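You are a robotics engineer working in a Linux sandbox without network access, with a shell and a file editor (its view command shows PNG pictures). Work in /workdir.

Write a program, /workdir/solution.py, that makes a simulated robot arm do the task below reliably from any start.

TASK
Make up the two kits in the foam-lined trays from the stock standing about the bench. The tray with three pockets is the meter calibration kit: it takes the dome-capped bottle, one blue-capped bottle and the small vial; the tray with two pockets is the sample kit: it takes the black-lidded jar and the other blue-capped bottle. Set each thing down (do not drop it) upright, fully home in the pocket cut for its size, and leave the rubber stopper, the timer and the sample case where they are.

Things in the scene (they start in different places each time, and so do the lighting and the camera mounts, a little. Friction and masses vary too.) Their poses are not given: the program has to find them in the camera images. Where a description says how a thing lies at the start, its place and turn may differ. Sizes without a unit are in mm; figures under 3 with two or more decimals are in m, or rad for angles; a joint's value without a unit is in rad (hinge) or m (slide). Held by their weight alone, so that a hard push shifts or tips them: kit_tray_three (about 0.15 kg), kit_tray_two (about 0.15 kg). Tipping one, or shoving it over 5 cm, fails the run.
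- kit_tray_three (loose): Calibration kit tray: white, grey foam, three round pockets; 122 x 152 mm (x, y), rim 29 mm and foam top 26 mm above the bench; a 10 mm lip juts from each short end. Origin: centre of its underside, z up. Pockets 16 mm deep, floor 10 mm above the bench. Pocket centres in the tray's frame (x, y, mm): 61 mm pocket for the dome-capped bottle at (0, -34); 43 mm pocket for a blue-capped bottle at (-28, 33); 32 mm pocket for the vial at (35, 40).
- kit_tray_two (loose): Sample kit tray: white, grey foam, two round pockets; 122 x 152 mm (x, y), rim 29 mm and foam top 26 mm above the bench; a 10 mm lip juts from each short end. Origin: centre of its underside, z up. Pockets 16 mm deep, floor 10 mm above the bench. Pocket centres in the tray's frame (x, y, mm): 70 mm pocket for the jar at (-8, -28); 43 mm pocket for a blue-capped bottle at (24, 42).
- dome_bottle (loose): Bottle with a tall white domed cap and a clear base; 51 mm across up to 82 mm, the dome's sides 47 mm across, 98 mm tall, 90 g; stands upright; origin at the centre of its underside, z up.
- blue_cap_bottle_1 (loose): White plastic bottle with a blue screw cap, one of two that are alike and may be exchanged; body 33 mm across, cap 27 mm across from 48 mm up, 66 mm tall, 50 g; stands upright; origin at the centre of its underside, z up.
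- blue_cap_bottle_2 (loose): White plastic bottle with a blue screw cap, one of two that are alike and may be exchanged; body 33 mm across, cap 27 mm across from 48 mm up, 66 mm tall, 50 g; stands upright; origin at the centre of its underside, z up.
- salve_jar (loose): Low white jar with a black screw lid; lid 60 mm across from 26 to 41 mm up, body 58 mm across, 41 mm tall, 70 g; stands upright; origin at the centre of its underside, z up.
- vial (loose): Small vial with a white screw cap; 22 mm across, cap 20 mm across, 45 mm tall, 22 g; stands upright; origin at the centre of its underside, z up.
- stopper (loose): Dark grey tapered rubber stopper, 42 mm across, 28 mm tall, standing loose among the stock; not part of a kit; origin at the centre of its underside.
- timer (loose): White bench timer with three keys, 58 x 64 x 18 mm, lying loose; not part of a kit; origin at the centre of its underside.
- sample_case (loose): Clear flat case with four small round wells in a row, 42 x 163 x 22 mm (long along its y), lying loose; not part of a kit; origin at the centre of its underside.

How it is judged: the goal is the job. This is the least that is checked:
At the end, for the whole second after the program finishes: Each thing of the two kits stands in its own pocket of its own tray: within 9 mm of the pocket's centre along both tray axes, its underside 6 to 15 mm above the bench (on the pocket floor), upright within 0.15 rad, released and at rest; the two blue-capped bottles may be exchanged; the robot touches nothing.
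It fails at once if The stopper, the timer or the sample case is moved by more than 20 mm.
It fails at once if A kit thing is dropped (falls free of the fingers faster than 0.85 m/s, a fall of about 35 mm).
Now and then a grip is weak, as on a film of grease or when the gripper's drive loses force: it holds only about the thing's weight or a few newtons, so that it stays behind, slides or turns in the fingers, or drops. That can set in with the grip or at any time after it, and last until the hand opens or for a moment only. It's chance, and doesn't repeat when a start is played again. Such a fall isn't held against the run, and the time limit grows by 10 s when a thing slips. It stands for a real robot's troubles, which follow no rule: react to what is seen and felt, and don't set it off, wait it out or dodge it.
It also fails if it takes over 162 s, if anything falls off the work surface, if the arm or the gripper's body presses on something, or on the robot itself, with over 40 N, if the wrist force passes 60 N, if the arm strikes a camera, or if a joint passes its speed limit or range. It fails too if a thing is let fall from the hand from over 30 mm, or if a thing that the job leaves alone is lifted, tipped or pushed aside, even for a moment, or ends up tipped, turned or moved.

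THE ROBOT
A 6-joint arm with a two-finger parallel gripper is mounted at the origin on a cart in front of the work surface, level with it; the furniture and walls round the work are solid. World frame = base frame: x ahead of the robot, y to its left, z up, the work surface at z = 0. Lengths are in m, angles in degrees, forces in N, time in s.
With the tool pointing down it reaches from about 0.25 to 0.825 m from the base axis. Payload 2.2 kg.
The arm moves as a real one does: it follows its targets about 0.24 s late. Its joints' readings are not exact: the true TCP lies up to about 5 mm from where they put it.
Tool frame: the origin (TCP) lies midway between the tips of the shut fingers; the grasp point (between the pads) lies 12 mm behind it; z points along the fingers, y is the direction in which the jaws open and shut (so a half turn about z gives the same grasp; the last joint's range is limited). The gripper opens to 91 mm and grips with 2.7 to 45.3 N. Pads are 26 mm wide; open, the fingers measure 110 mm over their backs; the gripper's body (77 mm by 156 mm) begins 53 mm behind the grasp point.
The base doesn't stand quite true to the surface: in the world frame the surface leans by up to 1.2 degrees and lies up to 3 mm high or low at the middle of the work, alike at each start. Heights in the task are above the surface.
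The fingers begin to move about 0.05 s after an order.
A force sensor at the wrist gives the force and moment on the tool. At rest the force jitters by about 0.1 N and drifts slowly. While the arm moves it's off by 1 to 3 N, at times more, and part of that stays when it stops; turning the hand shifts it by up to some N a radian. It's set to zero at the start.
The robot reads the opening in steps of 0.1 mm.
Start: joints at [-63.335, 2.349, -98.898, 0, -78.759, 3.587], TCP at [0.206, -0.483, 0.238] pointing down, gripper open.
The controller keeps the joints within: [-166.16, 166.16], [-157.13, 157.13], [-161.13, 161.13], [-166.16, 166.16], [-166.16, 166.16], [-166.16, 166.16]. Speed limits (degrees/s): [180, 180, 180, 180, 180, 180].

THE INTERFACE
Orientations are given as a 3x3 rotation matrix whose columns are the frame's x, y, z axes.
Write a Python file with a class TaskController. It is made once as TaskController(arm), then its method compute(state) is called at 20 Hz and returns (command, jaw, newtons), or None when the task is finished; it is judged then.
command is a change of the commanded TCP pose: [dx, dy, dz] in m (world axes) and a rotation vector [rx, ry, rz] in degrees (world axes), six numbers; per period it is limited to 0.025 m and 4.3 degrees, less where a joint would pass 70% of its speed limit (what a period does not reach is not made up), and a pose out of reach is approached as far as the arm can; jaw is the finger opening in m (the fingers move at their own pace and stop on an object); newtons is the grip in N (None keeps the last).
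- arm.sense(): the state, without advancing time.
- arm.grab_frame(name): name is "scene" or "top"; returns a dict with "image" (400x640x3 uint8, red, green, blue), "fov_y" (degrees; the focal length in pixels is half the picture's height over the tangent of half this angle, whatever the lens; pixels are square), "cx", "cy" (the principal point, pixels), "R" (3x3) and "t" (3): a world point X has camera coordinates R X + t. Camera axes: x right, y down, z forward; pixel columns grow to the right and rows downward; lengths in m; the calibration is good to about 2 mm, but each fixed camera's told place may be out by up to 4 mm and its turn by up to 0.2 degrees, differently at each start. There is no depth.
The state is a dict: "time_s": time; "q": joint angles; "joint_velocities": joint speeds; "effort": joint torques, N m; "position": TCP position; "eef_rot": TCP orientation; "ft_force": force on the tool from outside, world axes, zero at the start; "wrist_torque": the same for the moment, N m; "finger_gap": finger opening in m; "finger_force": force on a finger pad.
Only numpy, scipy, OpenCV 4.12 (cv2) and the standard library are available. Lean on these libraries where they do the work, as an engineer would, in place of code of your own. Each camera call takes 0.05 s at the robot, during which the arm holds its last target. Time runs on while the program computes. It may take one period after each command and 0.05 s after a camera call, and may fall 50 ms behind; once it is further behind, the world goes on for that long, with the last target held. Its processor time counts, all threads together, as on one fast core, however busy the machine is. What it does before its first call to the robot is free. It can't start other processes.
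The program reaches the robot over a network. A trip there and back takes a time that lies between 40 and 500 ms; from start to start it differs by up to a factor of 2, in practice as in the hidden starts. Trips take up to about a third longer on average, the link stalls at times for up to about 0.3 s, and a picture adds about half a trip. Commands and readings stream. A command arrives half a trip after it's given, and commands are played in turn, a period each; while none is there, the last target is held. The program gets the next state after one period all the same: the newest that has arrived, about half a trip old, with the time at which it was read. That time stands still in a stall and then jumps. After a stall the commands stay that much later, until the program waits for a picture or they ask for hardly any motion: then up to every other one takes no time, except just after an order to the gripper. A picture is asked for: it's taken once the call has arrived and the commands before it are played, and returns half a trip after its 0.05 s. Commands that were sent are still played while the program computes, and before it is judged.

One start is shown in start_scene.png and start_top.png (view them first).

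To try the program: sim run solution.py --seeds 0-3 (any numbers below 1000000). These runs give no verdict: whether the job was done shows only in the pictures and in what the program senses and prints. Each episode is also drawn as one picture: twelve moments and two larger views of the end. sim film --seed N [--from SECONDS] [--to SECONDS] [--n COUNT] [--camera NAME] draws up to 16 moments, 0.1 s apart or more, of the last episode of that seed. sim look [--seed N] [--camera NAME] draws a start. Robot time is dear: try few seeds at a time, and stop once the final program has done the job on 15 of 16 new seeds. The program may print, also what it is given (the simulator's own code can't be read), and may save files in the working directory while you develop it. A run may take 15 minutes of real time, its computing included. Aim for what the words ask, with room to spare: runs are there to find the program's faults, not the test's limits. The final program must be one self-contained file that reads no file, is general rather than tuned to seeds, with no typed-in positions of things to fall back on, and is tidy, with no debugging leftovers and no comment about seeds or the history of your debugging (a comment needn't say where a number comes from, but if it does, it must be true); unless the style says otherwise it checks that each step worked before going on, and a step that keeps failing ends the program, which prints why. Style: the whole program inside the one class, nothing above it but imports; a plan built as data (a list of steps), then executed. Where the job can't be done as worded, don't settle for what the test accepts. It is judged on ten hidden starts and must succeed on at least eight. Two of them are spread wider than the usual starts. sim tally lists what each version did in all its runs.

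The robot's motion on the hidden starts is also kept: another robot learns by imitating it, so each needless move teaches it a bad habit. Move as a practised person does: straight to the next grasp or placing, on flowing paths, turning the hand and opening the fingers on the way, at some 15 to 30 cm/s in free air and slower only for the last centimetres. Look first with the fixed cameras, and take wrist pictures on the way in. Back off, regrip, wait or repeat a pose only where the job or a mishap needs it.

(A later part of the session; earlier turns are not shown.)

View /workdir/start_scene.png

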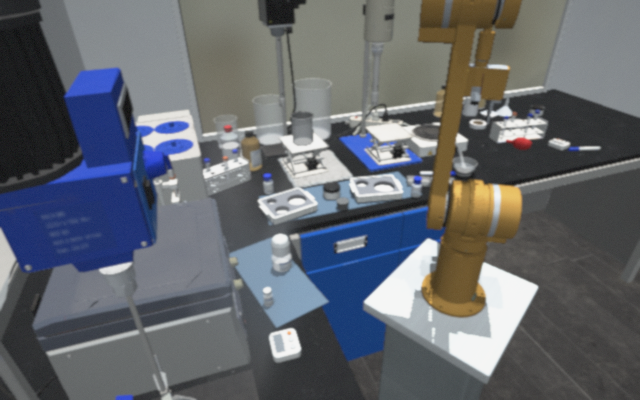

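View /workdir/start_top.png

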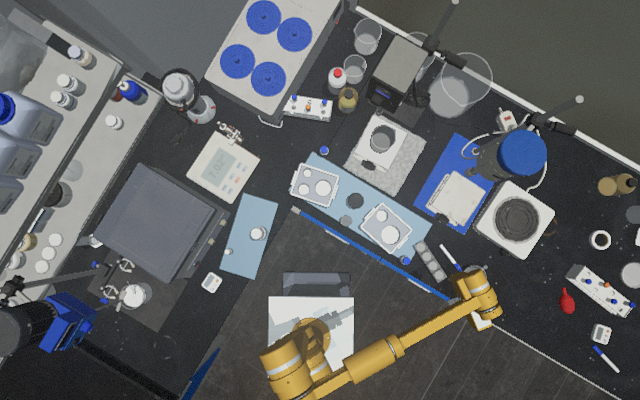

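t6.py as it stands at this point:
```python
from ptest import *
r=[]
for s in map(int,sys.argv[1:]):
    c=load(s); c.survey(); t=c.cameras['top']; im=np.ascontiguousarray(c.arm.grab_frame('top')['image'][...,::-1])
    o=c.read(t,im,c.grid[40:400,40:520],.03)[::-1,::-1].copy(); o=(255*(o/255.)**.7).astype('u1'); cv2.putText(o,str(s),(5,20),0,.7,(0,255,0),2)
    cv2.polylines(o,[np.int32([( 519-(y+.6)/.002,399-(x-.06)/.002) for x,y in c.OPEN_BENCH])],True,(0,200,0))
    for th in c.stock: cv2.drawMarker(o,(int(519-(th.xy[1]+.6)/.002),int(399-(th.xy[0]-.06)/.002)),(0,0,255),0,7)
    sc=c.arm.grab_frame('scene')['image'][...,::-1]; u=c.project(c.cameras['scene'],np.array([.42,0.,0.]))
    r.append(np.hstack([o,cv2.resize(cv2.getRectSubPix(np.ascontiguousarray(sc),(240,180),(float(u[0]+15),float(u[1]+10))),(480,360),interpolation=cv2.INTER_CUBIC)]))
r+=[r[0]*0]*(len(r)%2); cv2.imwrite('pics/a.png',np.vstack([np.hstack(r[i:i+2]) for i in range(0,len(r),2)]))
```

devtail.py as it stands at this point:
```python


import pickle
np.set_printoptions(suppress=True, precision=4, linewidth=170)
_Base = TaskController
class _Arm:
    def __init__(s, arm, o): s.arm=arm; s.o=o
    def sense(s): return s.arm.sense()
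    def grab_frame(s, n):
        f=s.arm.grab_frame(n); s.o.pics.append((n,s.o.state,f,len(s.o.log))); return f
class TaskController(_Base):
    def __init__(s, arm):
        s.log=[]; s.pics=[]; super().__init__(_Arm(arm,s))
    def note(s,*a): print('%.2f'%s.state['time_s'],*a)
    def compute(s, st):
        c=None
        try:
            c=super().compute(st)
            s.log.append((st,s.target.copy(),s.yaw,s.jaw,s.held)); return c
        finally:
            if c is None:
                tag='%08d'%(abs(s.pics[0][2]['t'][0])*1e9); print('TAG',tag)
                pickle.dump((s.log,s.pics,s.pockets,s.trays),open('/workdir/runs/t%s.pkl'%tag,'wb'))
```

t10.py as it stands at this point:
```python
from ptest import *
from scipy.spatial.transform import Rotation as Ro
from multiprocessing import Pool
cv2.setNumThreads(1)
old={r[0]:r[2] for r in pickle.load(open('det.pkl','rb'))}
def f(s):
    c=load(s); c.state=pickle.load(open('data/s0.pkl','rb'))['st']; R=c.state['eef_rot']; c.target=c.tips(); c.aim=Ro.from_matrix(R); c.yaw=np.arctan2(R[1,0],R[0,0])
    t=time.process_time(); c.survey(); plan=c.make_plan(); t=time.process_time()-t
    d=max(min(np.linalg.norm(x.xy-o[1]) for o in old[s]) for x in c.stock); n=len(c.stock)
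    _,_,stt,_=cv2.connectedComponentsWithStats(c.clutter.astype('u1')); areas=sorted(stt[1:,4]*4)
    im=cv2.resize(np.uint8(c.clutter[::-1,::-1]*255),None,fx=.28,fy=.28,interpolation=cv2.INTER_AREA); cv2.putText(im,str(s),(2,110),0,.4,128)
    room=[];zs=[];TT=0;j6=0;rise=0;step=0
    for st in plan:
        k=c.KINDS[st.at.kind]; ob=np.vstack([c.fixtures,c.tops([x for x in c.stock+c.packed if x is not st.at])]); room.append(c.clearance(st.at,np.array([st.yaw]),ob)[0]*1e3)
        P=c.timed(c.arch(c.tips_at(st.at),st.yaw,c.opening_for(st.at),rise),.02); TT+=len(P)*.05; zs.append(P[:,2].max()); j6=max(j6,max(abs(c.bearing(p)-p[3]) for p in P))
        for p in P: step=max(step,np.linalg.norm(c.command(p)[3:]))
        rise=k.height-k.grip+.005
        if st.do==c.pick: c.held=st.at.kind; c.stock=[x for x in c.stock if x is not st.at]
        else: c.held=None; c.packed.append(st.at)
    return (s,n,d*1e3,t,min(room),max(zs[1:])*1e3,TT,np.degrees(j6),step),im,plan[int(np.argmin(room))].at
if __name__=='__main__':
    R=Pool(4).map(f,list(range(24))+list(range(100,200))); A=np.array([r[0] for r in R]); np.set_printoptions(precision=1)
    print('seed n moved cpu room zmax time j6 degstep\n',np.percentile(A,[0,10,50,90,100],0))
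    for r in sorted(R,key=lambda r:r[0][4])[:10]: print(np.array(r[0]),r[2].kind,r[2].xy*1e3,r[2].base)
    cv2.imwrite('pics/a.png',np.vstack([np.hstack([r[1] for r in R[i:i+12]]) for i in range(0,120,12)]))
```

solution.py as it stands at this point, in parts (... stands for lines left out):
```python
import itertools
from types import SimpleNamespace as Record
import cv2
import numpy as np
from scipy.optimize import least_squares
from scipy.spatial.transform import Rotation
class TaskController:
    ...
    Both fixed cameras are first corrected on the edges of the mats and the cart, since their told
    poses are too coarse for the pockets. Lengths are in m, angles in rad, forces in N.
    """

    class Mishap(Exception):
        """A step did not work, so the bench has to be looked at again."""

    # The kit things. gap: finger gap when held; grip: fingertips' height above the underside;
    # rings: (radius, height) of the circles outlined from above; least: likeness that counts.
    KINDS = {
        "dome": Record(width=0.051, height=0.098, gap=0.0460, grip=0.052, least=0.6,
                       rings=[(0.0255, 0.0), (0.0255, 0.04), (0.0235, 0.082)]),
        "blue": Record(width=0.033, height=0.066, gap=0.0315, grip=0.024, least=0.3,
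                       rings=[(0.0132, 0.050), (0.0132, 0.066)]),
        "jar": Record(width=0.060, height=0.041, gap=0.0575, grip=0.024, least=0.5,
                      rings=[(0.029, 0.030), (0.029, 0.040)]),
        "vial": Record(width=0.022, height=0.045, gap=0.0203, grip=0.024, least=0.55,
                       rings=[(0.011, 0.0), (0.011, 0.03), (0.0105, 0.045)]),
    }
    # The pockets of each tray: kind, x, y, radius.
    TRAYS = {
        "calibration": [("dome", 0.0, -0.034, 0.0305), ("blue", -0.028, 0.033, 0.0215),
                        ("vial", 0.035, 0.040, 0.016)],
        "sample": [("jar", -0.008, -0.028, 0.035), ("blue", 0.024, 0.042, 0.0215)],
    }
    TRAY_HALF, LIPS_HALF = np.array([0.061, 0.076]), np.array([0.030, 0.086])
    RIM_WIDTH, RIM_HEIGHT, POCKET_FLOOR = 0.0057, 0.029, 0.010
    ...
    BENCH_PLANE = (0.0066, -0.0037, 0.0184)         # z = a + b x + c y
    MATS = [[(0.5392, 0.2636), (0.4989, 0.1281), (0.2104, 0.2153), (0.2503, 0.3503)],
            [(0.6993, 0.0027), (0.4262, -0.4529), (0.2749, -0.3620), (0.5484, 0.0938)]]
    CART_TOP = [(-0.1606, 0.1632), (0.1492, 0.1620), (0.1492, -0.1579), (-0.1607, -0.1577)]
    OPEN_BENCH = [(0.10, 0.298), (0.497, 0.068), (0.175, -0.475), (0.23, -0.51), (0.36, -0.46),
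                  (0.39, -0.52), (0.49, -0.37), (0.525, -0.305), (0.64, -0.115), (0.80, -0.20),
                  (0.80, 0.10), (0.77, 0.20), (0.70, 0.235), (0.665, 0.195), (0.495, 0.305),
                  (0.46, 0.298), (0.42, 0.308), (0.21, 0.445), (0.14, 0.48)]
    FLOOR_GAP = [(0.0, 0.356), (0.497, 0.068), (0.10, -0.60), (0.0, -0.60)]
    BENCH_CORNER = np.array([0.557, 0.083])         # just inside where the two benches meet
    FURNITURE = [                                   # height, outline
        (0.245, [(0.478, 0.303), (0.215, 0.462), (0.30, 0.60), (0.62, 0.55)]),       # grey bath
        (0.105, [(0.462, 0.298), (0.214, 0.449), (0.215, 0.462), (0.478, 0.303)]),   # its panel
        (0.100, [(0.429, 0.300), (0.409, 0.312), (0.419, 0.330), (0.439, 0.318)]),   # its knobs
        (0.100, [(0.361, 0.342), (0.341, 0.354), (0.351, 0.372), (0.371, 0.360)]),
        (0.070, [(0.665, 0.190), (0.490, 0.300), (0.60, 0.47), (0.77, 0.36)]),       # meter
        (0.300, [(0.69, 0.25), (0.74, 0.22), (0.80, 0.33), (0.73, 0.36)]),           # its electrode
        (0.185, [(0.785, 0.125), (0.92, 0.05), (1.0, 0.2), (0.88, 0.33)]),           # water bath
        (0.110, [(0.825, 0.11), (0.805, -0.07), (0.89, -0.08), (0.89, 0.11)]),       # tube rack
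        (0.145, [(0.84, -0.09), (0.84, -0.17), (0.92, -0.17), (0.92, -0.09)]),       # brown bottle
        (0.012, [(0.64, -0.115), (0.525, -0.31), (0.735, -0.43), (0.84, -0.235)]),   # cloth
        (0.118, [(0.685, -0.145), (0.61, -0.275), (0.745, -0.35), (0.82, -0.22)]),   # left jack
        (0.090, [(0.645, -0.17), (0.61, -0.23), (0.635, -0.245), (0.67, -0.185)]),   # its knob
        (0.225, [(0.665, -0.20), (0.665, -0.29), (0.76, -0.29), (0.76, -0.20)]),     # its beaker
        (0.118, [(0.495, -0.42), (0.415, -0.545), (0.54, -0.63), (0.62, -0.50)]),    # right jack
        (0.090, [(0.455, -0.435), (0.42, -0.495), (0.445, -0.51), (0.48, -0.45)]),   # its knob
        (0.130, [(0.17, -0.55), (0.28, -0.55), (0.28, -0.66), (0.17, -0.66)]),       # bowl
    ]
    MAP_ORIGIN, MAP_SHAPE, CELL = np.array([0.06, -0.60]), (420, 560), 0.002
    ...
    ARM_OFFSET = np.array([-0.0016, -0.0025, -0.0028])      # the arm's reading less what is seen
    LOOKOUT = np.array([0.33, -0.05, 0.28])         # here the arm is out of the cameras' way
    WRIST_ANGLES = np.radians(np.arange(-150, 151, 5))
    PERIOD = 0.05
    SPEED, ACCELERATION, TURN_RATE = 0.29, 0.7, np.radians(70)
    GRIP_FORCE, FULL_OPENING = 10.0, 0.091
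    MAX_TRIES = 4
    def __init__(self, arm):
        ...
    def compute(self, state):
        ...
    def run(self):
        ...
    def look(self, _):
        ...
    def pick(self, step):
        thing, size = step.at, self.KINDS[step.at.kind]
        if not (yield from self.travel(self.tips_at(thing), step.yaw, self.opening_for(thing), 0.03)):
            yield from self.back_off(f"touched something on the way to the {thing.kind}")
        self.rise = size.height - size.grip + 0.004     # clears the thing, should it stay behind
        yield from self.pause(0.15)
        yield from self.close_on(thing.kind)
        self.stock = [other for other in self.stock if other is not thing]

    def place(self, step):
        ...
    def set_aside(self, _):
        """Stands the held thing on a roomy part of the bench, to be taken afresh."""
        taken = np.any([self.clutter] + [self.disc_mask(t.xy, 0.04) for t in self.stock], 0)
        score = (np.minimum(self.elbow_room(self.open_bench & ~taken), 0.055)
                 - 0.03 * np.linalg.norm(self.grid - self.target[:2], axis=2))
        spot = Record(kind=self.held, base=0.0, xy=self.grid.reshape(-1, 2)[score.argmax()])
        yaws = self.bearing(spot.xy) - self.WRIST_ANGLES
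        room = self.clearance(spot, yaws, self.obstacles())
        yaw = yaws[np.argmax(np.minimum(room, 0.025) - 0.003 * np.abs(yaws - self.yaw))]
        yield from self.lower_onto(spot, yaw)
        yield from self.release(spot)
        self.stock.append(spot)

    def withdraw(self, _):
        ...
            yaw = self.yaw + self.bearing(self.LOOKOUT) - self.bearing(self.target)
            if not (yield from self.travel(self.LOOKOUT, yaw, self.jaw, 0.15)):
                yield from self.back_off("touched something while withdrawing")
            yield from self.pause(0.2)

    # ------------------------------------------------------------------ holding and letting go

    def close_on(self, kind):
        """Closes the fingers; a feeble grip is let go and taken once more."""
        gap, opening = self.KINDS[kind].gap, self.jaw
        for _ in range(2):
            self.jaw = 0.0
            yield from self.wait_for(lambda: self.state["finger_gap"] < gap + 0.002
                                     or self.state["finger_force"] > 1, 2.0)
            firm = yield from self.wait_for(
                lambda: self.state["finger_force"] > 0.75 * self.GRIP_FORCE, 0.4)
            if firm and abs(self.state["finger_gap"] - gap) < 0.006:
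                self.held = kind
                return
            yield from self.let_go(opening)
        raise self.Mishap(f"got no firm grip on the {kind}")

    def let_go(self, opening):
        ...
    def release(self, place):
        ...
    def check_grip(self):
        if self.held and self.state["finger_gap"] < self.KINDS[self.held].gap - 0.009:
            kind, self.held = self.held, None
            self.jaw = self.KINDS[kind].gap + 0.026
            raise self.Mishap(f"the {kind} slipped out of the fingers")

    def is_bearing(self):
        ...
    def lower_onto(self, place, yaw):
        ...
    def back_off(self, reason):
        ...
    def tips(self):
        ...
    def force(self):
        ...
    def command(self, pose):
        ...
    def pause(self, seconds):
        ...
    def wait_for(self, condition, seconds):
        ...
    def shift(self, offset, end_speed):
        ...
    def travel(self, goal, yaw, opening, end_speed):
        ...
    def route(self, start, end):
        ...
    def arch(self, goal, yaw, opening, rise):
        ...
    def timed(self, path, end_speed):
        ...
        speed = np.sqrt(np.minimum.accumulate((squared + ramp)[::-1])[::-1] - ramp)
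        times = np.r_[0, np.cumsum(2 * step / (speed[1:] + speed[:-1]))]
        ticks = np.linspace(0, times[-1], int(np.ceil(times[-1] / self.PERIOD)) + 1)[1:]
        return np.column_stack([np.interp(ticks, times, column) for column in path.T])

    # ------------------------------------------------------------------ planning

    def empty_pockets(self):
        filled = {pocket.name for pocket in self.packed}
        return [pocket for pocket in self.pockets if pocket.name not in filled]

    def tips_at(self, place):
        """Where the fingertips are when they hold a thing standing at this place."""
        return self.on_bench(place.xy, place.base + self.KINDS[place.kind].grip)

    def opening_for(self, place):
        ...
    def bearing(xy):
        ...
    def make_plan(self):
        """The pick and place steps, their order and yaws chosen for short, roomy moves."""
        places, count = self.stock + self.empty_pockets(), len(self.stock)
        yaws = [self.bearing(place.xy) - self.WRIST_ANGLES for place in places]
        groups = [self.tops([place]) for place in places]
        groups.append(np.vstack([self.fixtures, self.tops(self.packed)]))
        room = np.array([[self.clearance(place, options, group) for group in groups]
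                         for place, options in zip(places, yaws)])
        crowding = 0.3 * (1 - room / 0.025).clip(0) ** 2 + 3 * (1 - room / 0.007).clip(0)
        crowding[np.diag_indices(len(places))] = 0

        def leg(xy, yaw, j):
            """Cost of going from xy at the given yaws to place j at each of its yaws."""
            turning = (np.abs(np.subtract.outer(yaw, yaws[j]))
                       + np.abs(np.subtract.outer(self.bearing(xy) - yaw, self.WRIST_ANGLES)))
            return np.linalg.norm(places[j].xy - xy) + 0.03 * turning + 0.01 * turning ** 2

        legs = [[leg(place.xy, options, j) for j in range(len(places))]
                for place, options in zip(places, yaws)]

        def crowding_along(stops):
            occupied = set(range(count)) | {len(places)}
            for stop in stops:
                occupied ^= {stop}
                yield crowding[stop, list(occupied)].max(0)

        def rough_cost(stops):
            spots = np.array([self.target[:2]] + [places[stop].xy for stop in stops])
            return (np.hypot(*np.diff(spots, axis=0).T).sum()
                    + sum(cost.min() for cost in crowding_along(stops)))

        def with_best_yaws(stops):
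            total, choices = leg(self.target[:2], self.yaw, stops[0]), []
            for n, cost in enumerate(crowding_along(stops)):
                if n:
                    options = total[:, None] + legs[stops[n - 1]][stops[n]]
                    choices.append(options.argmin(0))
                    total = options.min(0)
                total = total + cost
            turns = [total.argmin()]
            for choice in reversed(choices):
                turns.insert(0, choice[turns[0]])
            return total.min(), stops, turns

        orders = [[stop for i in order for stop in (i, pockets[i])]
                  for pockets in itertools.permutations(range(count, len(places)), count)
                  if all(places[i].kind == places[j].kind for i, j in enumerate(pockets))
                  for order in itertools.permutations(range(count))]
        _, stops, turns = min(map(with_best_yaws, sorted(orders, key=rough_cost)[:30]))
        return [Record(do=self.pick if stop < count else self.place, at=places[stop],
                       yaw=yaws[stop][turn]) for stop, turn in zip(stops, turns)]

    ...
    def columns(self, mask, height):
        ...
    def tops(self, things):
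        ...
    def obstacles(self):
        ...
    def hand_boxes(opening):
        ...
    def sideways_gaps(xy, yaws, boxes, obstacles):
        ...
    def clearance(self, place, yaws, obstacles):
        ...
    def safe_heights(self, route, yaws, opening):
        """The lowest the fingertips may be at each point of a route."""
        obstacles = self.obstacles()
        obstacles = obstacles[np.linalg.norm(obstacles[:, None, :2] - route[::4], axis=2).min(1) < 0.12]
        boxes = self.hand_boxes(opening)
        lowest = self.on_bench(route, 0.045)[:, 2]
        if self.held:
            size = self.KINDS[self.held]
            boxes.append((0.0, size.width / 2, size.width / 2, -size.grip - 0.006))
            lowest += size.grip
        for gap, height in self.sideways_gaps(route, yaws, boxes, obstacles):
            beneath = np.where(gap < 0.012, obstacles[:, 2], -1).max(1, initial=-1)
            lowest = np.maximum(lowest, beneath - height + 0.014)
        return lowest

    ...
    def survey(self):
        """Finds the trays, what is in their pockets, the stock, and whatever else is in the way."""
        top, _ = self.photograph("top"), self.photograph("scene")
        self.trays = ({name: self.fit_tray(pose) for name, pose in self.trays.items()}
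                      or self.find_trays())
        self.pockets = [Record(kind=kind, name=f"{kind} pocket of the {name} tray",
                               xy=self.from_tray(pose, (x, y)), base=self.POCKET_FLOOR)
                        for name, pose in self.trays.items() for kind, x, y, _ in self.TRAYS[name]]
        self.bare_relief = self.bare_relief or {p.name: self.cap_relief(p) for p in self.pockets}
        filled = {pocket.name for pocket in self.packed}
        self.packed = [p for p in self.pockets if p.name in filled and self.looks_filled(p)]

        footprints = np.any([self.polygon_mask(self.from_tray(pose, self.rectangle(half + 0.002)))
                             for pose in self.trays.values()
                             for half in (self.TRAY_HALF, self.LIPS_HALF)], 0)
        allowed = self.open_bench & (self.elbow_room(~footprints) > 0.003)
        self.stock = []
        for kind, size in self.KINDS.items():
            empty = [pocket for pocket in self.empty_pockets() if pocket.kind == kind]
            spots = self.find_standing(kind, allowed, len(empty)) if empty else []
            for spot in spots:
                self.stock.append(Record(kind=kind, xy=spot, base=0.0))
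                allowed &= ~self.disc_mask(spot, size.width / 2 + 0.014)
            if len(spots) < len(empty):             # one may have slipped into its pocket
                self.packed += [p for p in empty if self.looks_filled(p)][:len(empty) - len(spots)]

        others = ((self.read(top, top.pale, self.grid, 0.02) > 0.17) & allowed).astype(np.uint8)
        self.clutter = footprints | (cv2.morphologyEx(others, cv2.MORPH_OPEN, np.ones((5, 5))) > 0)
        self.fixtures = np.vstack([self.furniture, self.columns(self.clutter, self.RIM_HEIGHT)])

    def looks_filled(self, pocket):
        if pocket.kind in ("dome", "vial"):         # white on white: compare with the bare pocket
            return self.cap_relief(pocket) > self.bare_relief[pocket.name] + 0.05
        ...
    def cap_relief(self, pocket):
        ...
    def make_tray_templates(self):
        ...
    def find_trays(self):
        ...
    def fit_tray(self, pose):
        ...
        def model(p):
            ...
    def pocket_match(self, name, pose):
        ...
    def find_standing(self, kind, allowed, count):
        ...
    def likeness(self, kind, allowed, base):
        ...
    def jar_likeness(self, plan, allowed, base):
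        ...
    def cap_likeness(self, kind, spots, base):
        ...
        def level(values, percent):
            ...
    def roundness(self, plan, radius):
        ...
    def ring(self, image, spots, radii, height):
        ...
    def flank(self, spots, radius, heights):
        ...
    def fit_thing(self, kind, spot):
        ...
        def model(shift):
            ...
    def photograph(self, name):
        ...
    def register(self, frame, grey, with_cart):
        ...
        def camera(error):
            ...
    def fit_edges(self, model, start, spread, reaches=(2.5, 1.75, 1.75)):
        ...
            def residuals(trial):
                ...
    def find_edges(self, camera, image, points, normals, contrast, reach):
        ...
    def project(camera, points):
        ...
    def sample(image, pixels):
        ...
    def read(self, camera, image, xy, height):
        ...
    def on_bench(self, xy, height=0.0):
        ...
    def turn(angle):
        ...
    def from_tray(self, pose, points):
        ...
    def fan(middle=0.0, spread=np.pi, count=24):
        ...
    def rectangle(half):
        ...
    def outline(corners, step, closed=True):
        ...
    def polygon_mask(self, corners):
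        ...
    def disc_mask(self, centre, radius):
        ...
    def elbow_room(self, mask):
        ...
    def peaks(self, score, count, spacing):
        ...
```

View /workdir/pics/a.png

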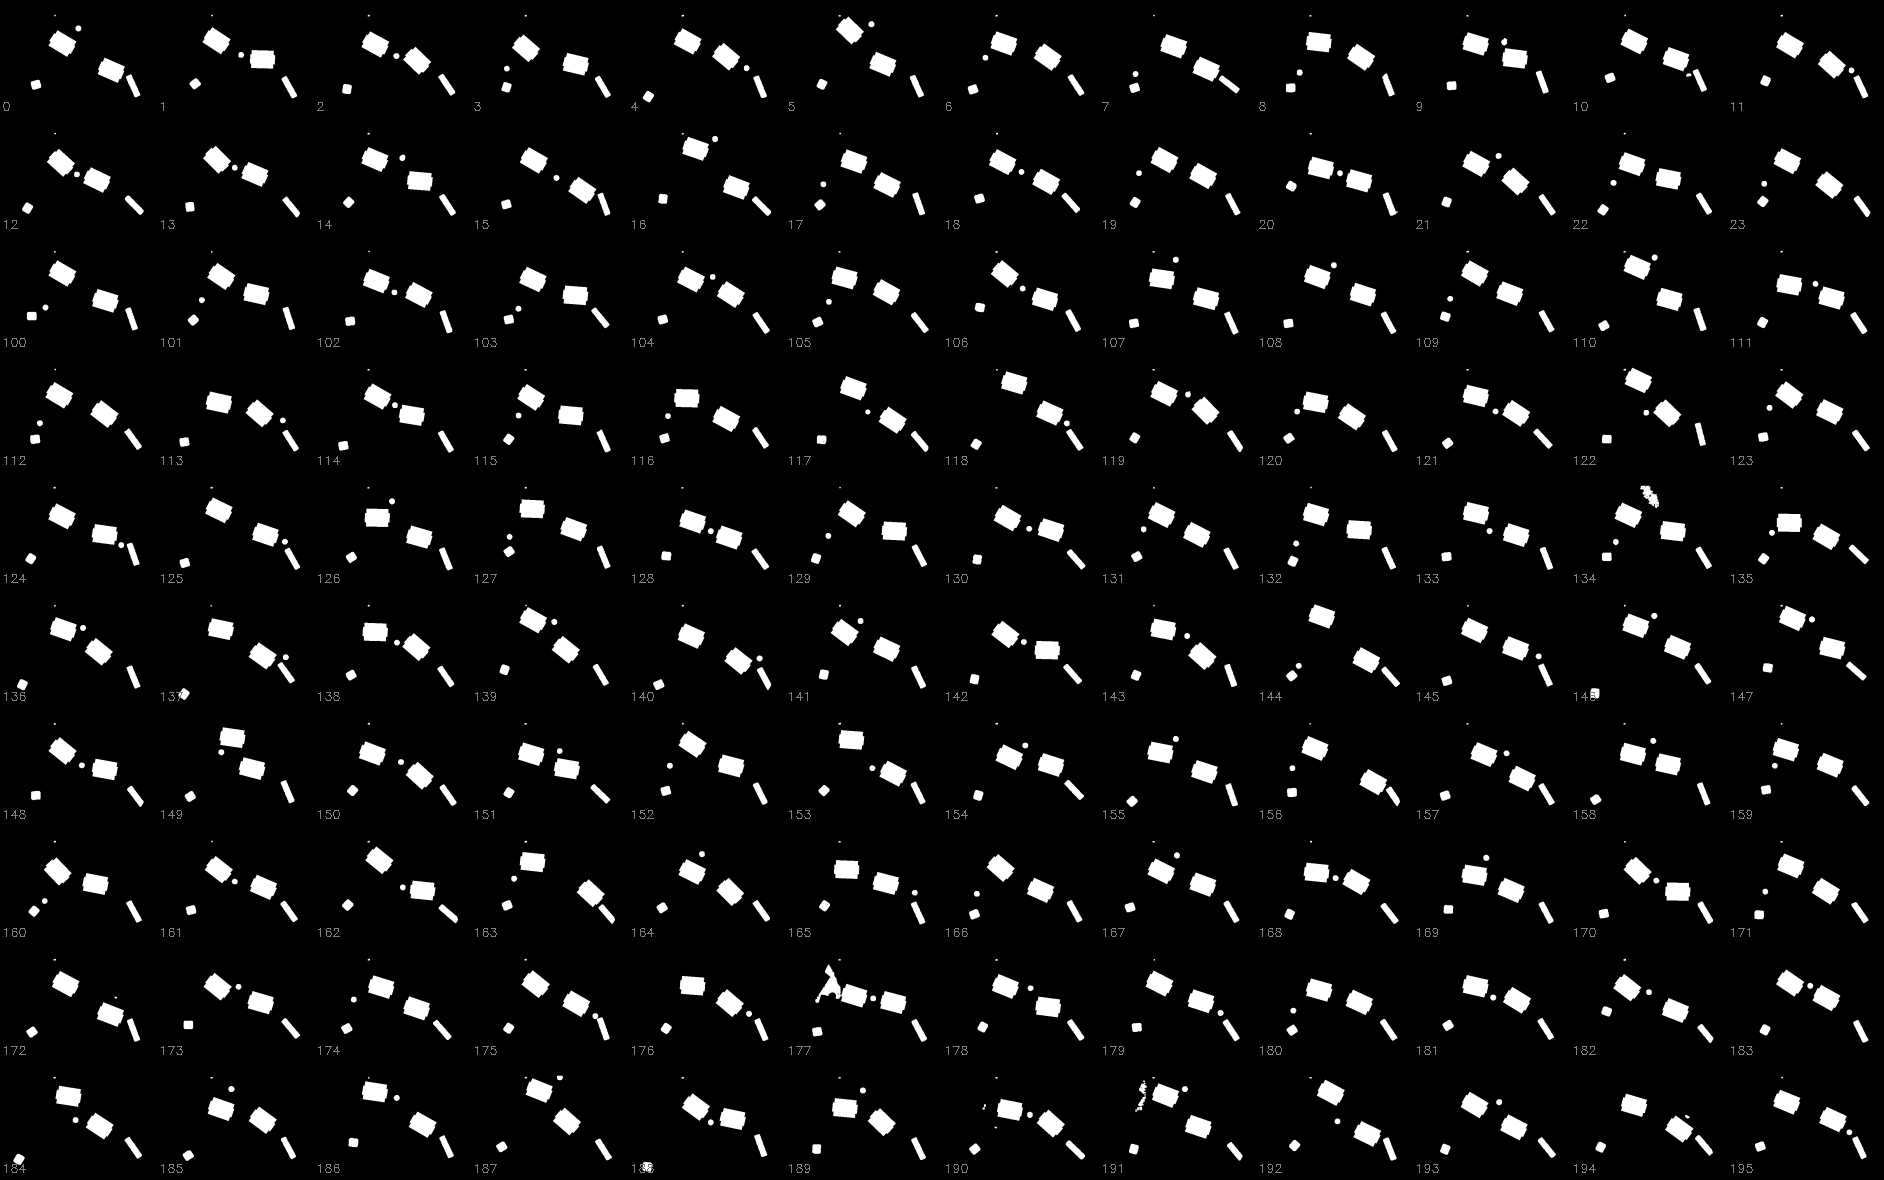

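```bash
cd /workdir; python3 - <<'E'
s=open('solution.py').read()
def R(a,b,n=1):
    global s
    assert s.count(a)>=1,a
    s=s.replace(a,b)
R("""grip: fingertips' height above the underside;
    # rings: (radius, height) of the circles outlined from above; least: likeness that counts.""","""grips: fingertips' height above the underside,
    # usual and where it is cramped; rings: (radius, height) of the circles outlined from above;
    # least: the likeness that counts as having found one.""")
R("grip=0.052,","grips=(0.052, 0.060),");R("gap=0.0315, grip=0.024","gap=0.0315, grips=(0.024, 0.033)");R("gap=0.0575, grip=0.024","gap=0.0575, grips=(0.024, 0.030)");R("gap=0.0203, grip=0.024","gap=0.0203, grips=(0.024, 0.032)")
R("(0.100, [(0.429","(0.090, [(0.429");R("(0.100, [(0.361","(0.090, [(0.361")
R("(0.012, [(0.64, -0.115), (0.525, -0.31), (0.735, -0.43), (0.84, -0.235)]),   # cloth","(0.029, [(0.64, -0.115), (0.525, -0.31), (0.735, -0.43), (0.84, -0.235)]),   # cloth, with room\n                                                                                     # for low things")
R("size.height - size.grip + 0.004     # clears","size.height - thing.grip + 0.004    # clears")
R("yield from self.close_on(thing.kind)","yield from self.close_on(thing)")
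R("spot = Record(kind=self.held, base=0.0, xy=self.grid.reshape(-1, 2)[score.argmax()])","spot = self.make_place(self.held.kind, self.grid.reshape(-1, 2)[score.argmax()])")
R("def close_on(self, kind):","def close_on(self, thing):");R("gap, opening = self.KINDS[kind].gap, self.jaw","gap, opening = self.KINDS[thing.kind].gap, self.jaw")
R("self.held = kind\n","self.held = thing\n");R('no firm grip on the {kind}','no firm grip on the {thing.kind}')
R("self.KINDS[self.held].gap - 0.009","self.KINDS[self.held.kind].gap - 0.009");R("kind, self.held = self.held, None","kind, self.held = self.held.kind, None")
R("""place.base + self.KINDS[place.kind].grip)""","""place.base + (self.held or place).grip)""")
R("""            size = self.KINDS[self.held]
            boxes.append((0.0, size.width / 2, size.width / 2, -size.grip - 0.006))
            lowest += size.grip""","""            radius = self.KINDS[self.held.kind].width / 2
            boxes.append((0.0, radius, radius, -self.held.grip - 0.006))
            lowest += self.held.grip""")
R('''[Record(kind=kind, name=f"{kind} pocket of the {name} tray",
                               xy=self.from_tray(pose, (x, y)), base=self.POCKET_FLOOR)''','''[self.make_place(kind, self.from_tray(pose, (x, y)), self.POCKET_FLOOR,
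                                        f"{kind} pocket of the {name} tray")''')
R("Record(kind=kind, xy=spot, base=0.0)","self.make_place(kind, spot)")
R("    def empty_pockets(self):",'''    def make_place(self, kind, xy, base=0.0, name=None):
        """Where a thing stands or is to stand: on the bench, or base above it in a pocket."""
        return Record(kind=kind, xy=xy, base=base, name=name, grip=self.KINDS[kind].grips[0])

    def empty_pockets(self):''')
R('''        groups = [self.tops([place]) for place in places]
''','''        for thing, options in zip(self.stock, yaws):
            if self.clearance(thing, options, self.fixtures).max() < 0.007:
                thing.grip = self.KINDS[thing.kind].grips[1]
        groups = [self.tops([place]) for place in places]
''')
R('''        others = ((self.read(top, top.pale, self.grid, 0.02) > 0.17) & allowed).astype(np.uint8)
''','''        plan = self.read(top, cv2.blur(top.pale, (2, 2)), self.grid, 0.02)
        plan = cv2.morphologyEx(plan, cv2.MORPH_TOPHAT, np.ones((45, 45)))      # takes out glare
        others = np.uint8((plan > 0.14) & allowed)
''')
R("cv2.blur(top.pale, (2, 2))","cv2.GaussianBlur(top.pale, (0, 0), 0.6)")
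R("   # cloth, with room\n                                                                                     # for low things","   # cloth")
R("    FURNITURE = [                                   # height, outline","    FURNITURE = [                                   # height to keep clear of, outline")
open('solution.py','w').write(s)
E
sed -i 's/rise=k.height-k.grip+.005/rise=k.height-st.at.grip+.005/; s/c.held=st.at.kind;/c.held=st.at;/' t10.py; OMP_NUM_THREADS=1 python3 t10.py
cat > devtail.py <<'E'


import pickle
np.set_printoptions(suppress=True, precision=4, linewidth=170)
_Base = TaskController
class _Arm:
    def __init__(s, arm, o): s.arm=arm; s.o=o
    def sense(s): return s.arm.sense()
    def grab_frame(s, n):
        f=s.arm.grab_frame(n); s.o.pics.append((n,s.o.state,f,len(s.o.log))); return f
class TaskController(_Base):
    def __init__(s, arm):
        s.log=[]; s.pics=[]; super().__init__(_Arm(arm,s))
    def release(s,p):
        print('rel %.1f'%s.state['time_s'],p.kind,p.base,((s.tips()-s.tips_at(p))*1e3).round(1),(s.force()-s.free_force).round(1),s.held.grip)
        yield from super().release(p)
    def compute(s, st):
        c=None
        try:
            c=super().compute(st)
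            s.log.append((st,s.target.copy(),s.yaw,s.jaw,s.held and s.held.kind)); return c
        finally:
            if c is None:
                tag='%08d'%(abs(s.pics[0][2]['t'][0])*1e9); print('TAG',tag)
                pickle.dump((s.log,s.pics,s.pockets,s.trays),open('/workdir/runs/t%s.pkl'%tag,'wb'))
E
python3 t6.py 106 134 177 21
```

View /workdir/pics/a.png

```text
seed n moved cpu room zmax time j6 degstep
 [[  0.    5.    0.    1.    0.  122.6  22.   17.    1.7]
 [ 12.3   5.    0.    1.1   9.  130.5  22.9  55.    2.2]
 [137.5   5.    0.    1.7  12.6 160.1  24.5  90.4   3.4]
 [186.7   5.    0.    3.2  13.6 176.7  25.6 134.5   3.5]
 [199.    5.    0.3   5.6  14.  275.8  26.4 150.    3.5]]
[134.    5.    0.    2.2   0.  275.8  24.8  74.3   2.5] vial [404.3 296.6] 0.0
[106.    5.    0.    2.9   4.8 151.5  24.7  80.    3.5] jar [335.4 308.5] 0.0
[ 21.    5.    0.    3.3   5.1 172.7  25.2 145.    3.5] jar [388.1 276.7] 0.0
[177.    5.    0.    1.3   7.1 164.2  24.7 100.    3.5] vial [528.4 179.6] 0.0
[131.    5.    0.    1.7   7.1 132.5  22.9 110.    3.5] vial [465.6 264.7] 0.0
[162.    5.    0.    1.2   7.6 144.4  24.8  26.1   3.4] blue [ 595.2 -147.3] 0.0
[148.    5.    0.    2.1   7.8 170.1  25.6 105.    3.4] blue [385.8 279.5] 0.0
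[179.    5.    0.    1.2   8.1 164.5  24.5 120.2   3.5] blue [ 610.3 -120. ] 0.0
[101.    5.    0.    2.    8.3 164.6  23.7  75.8   3.4] jar [607.  -99.6] 0.0
[154.    5.    0.    1.1   8.3 161.3  24.6 145.    2.1] blue [ 580.8 -120.8] 0.0
```

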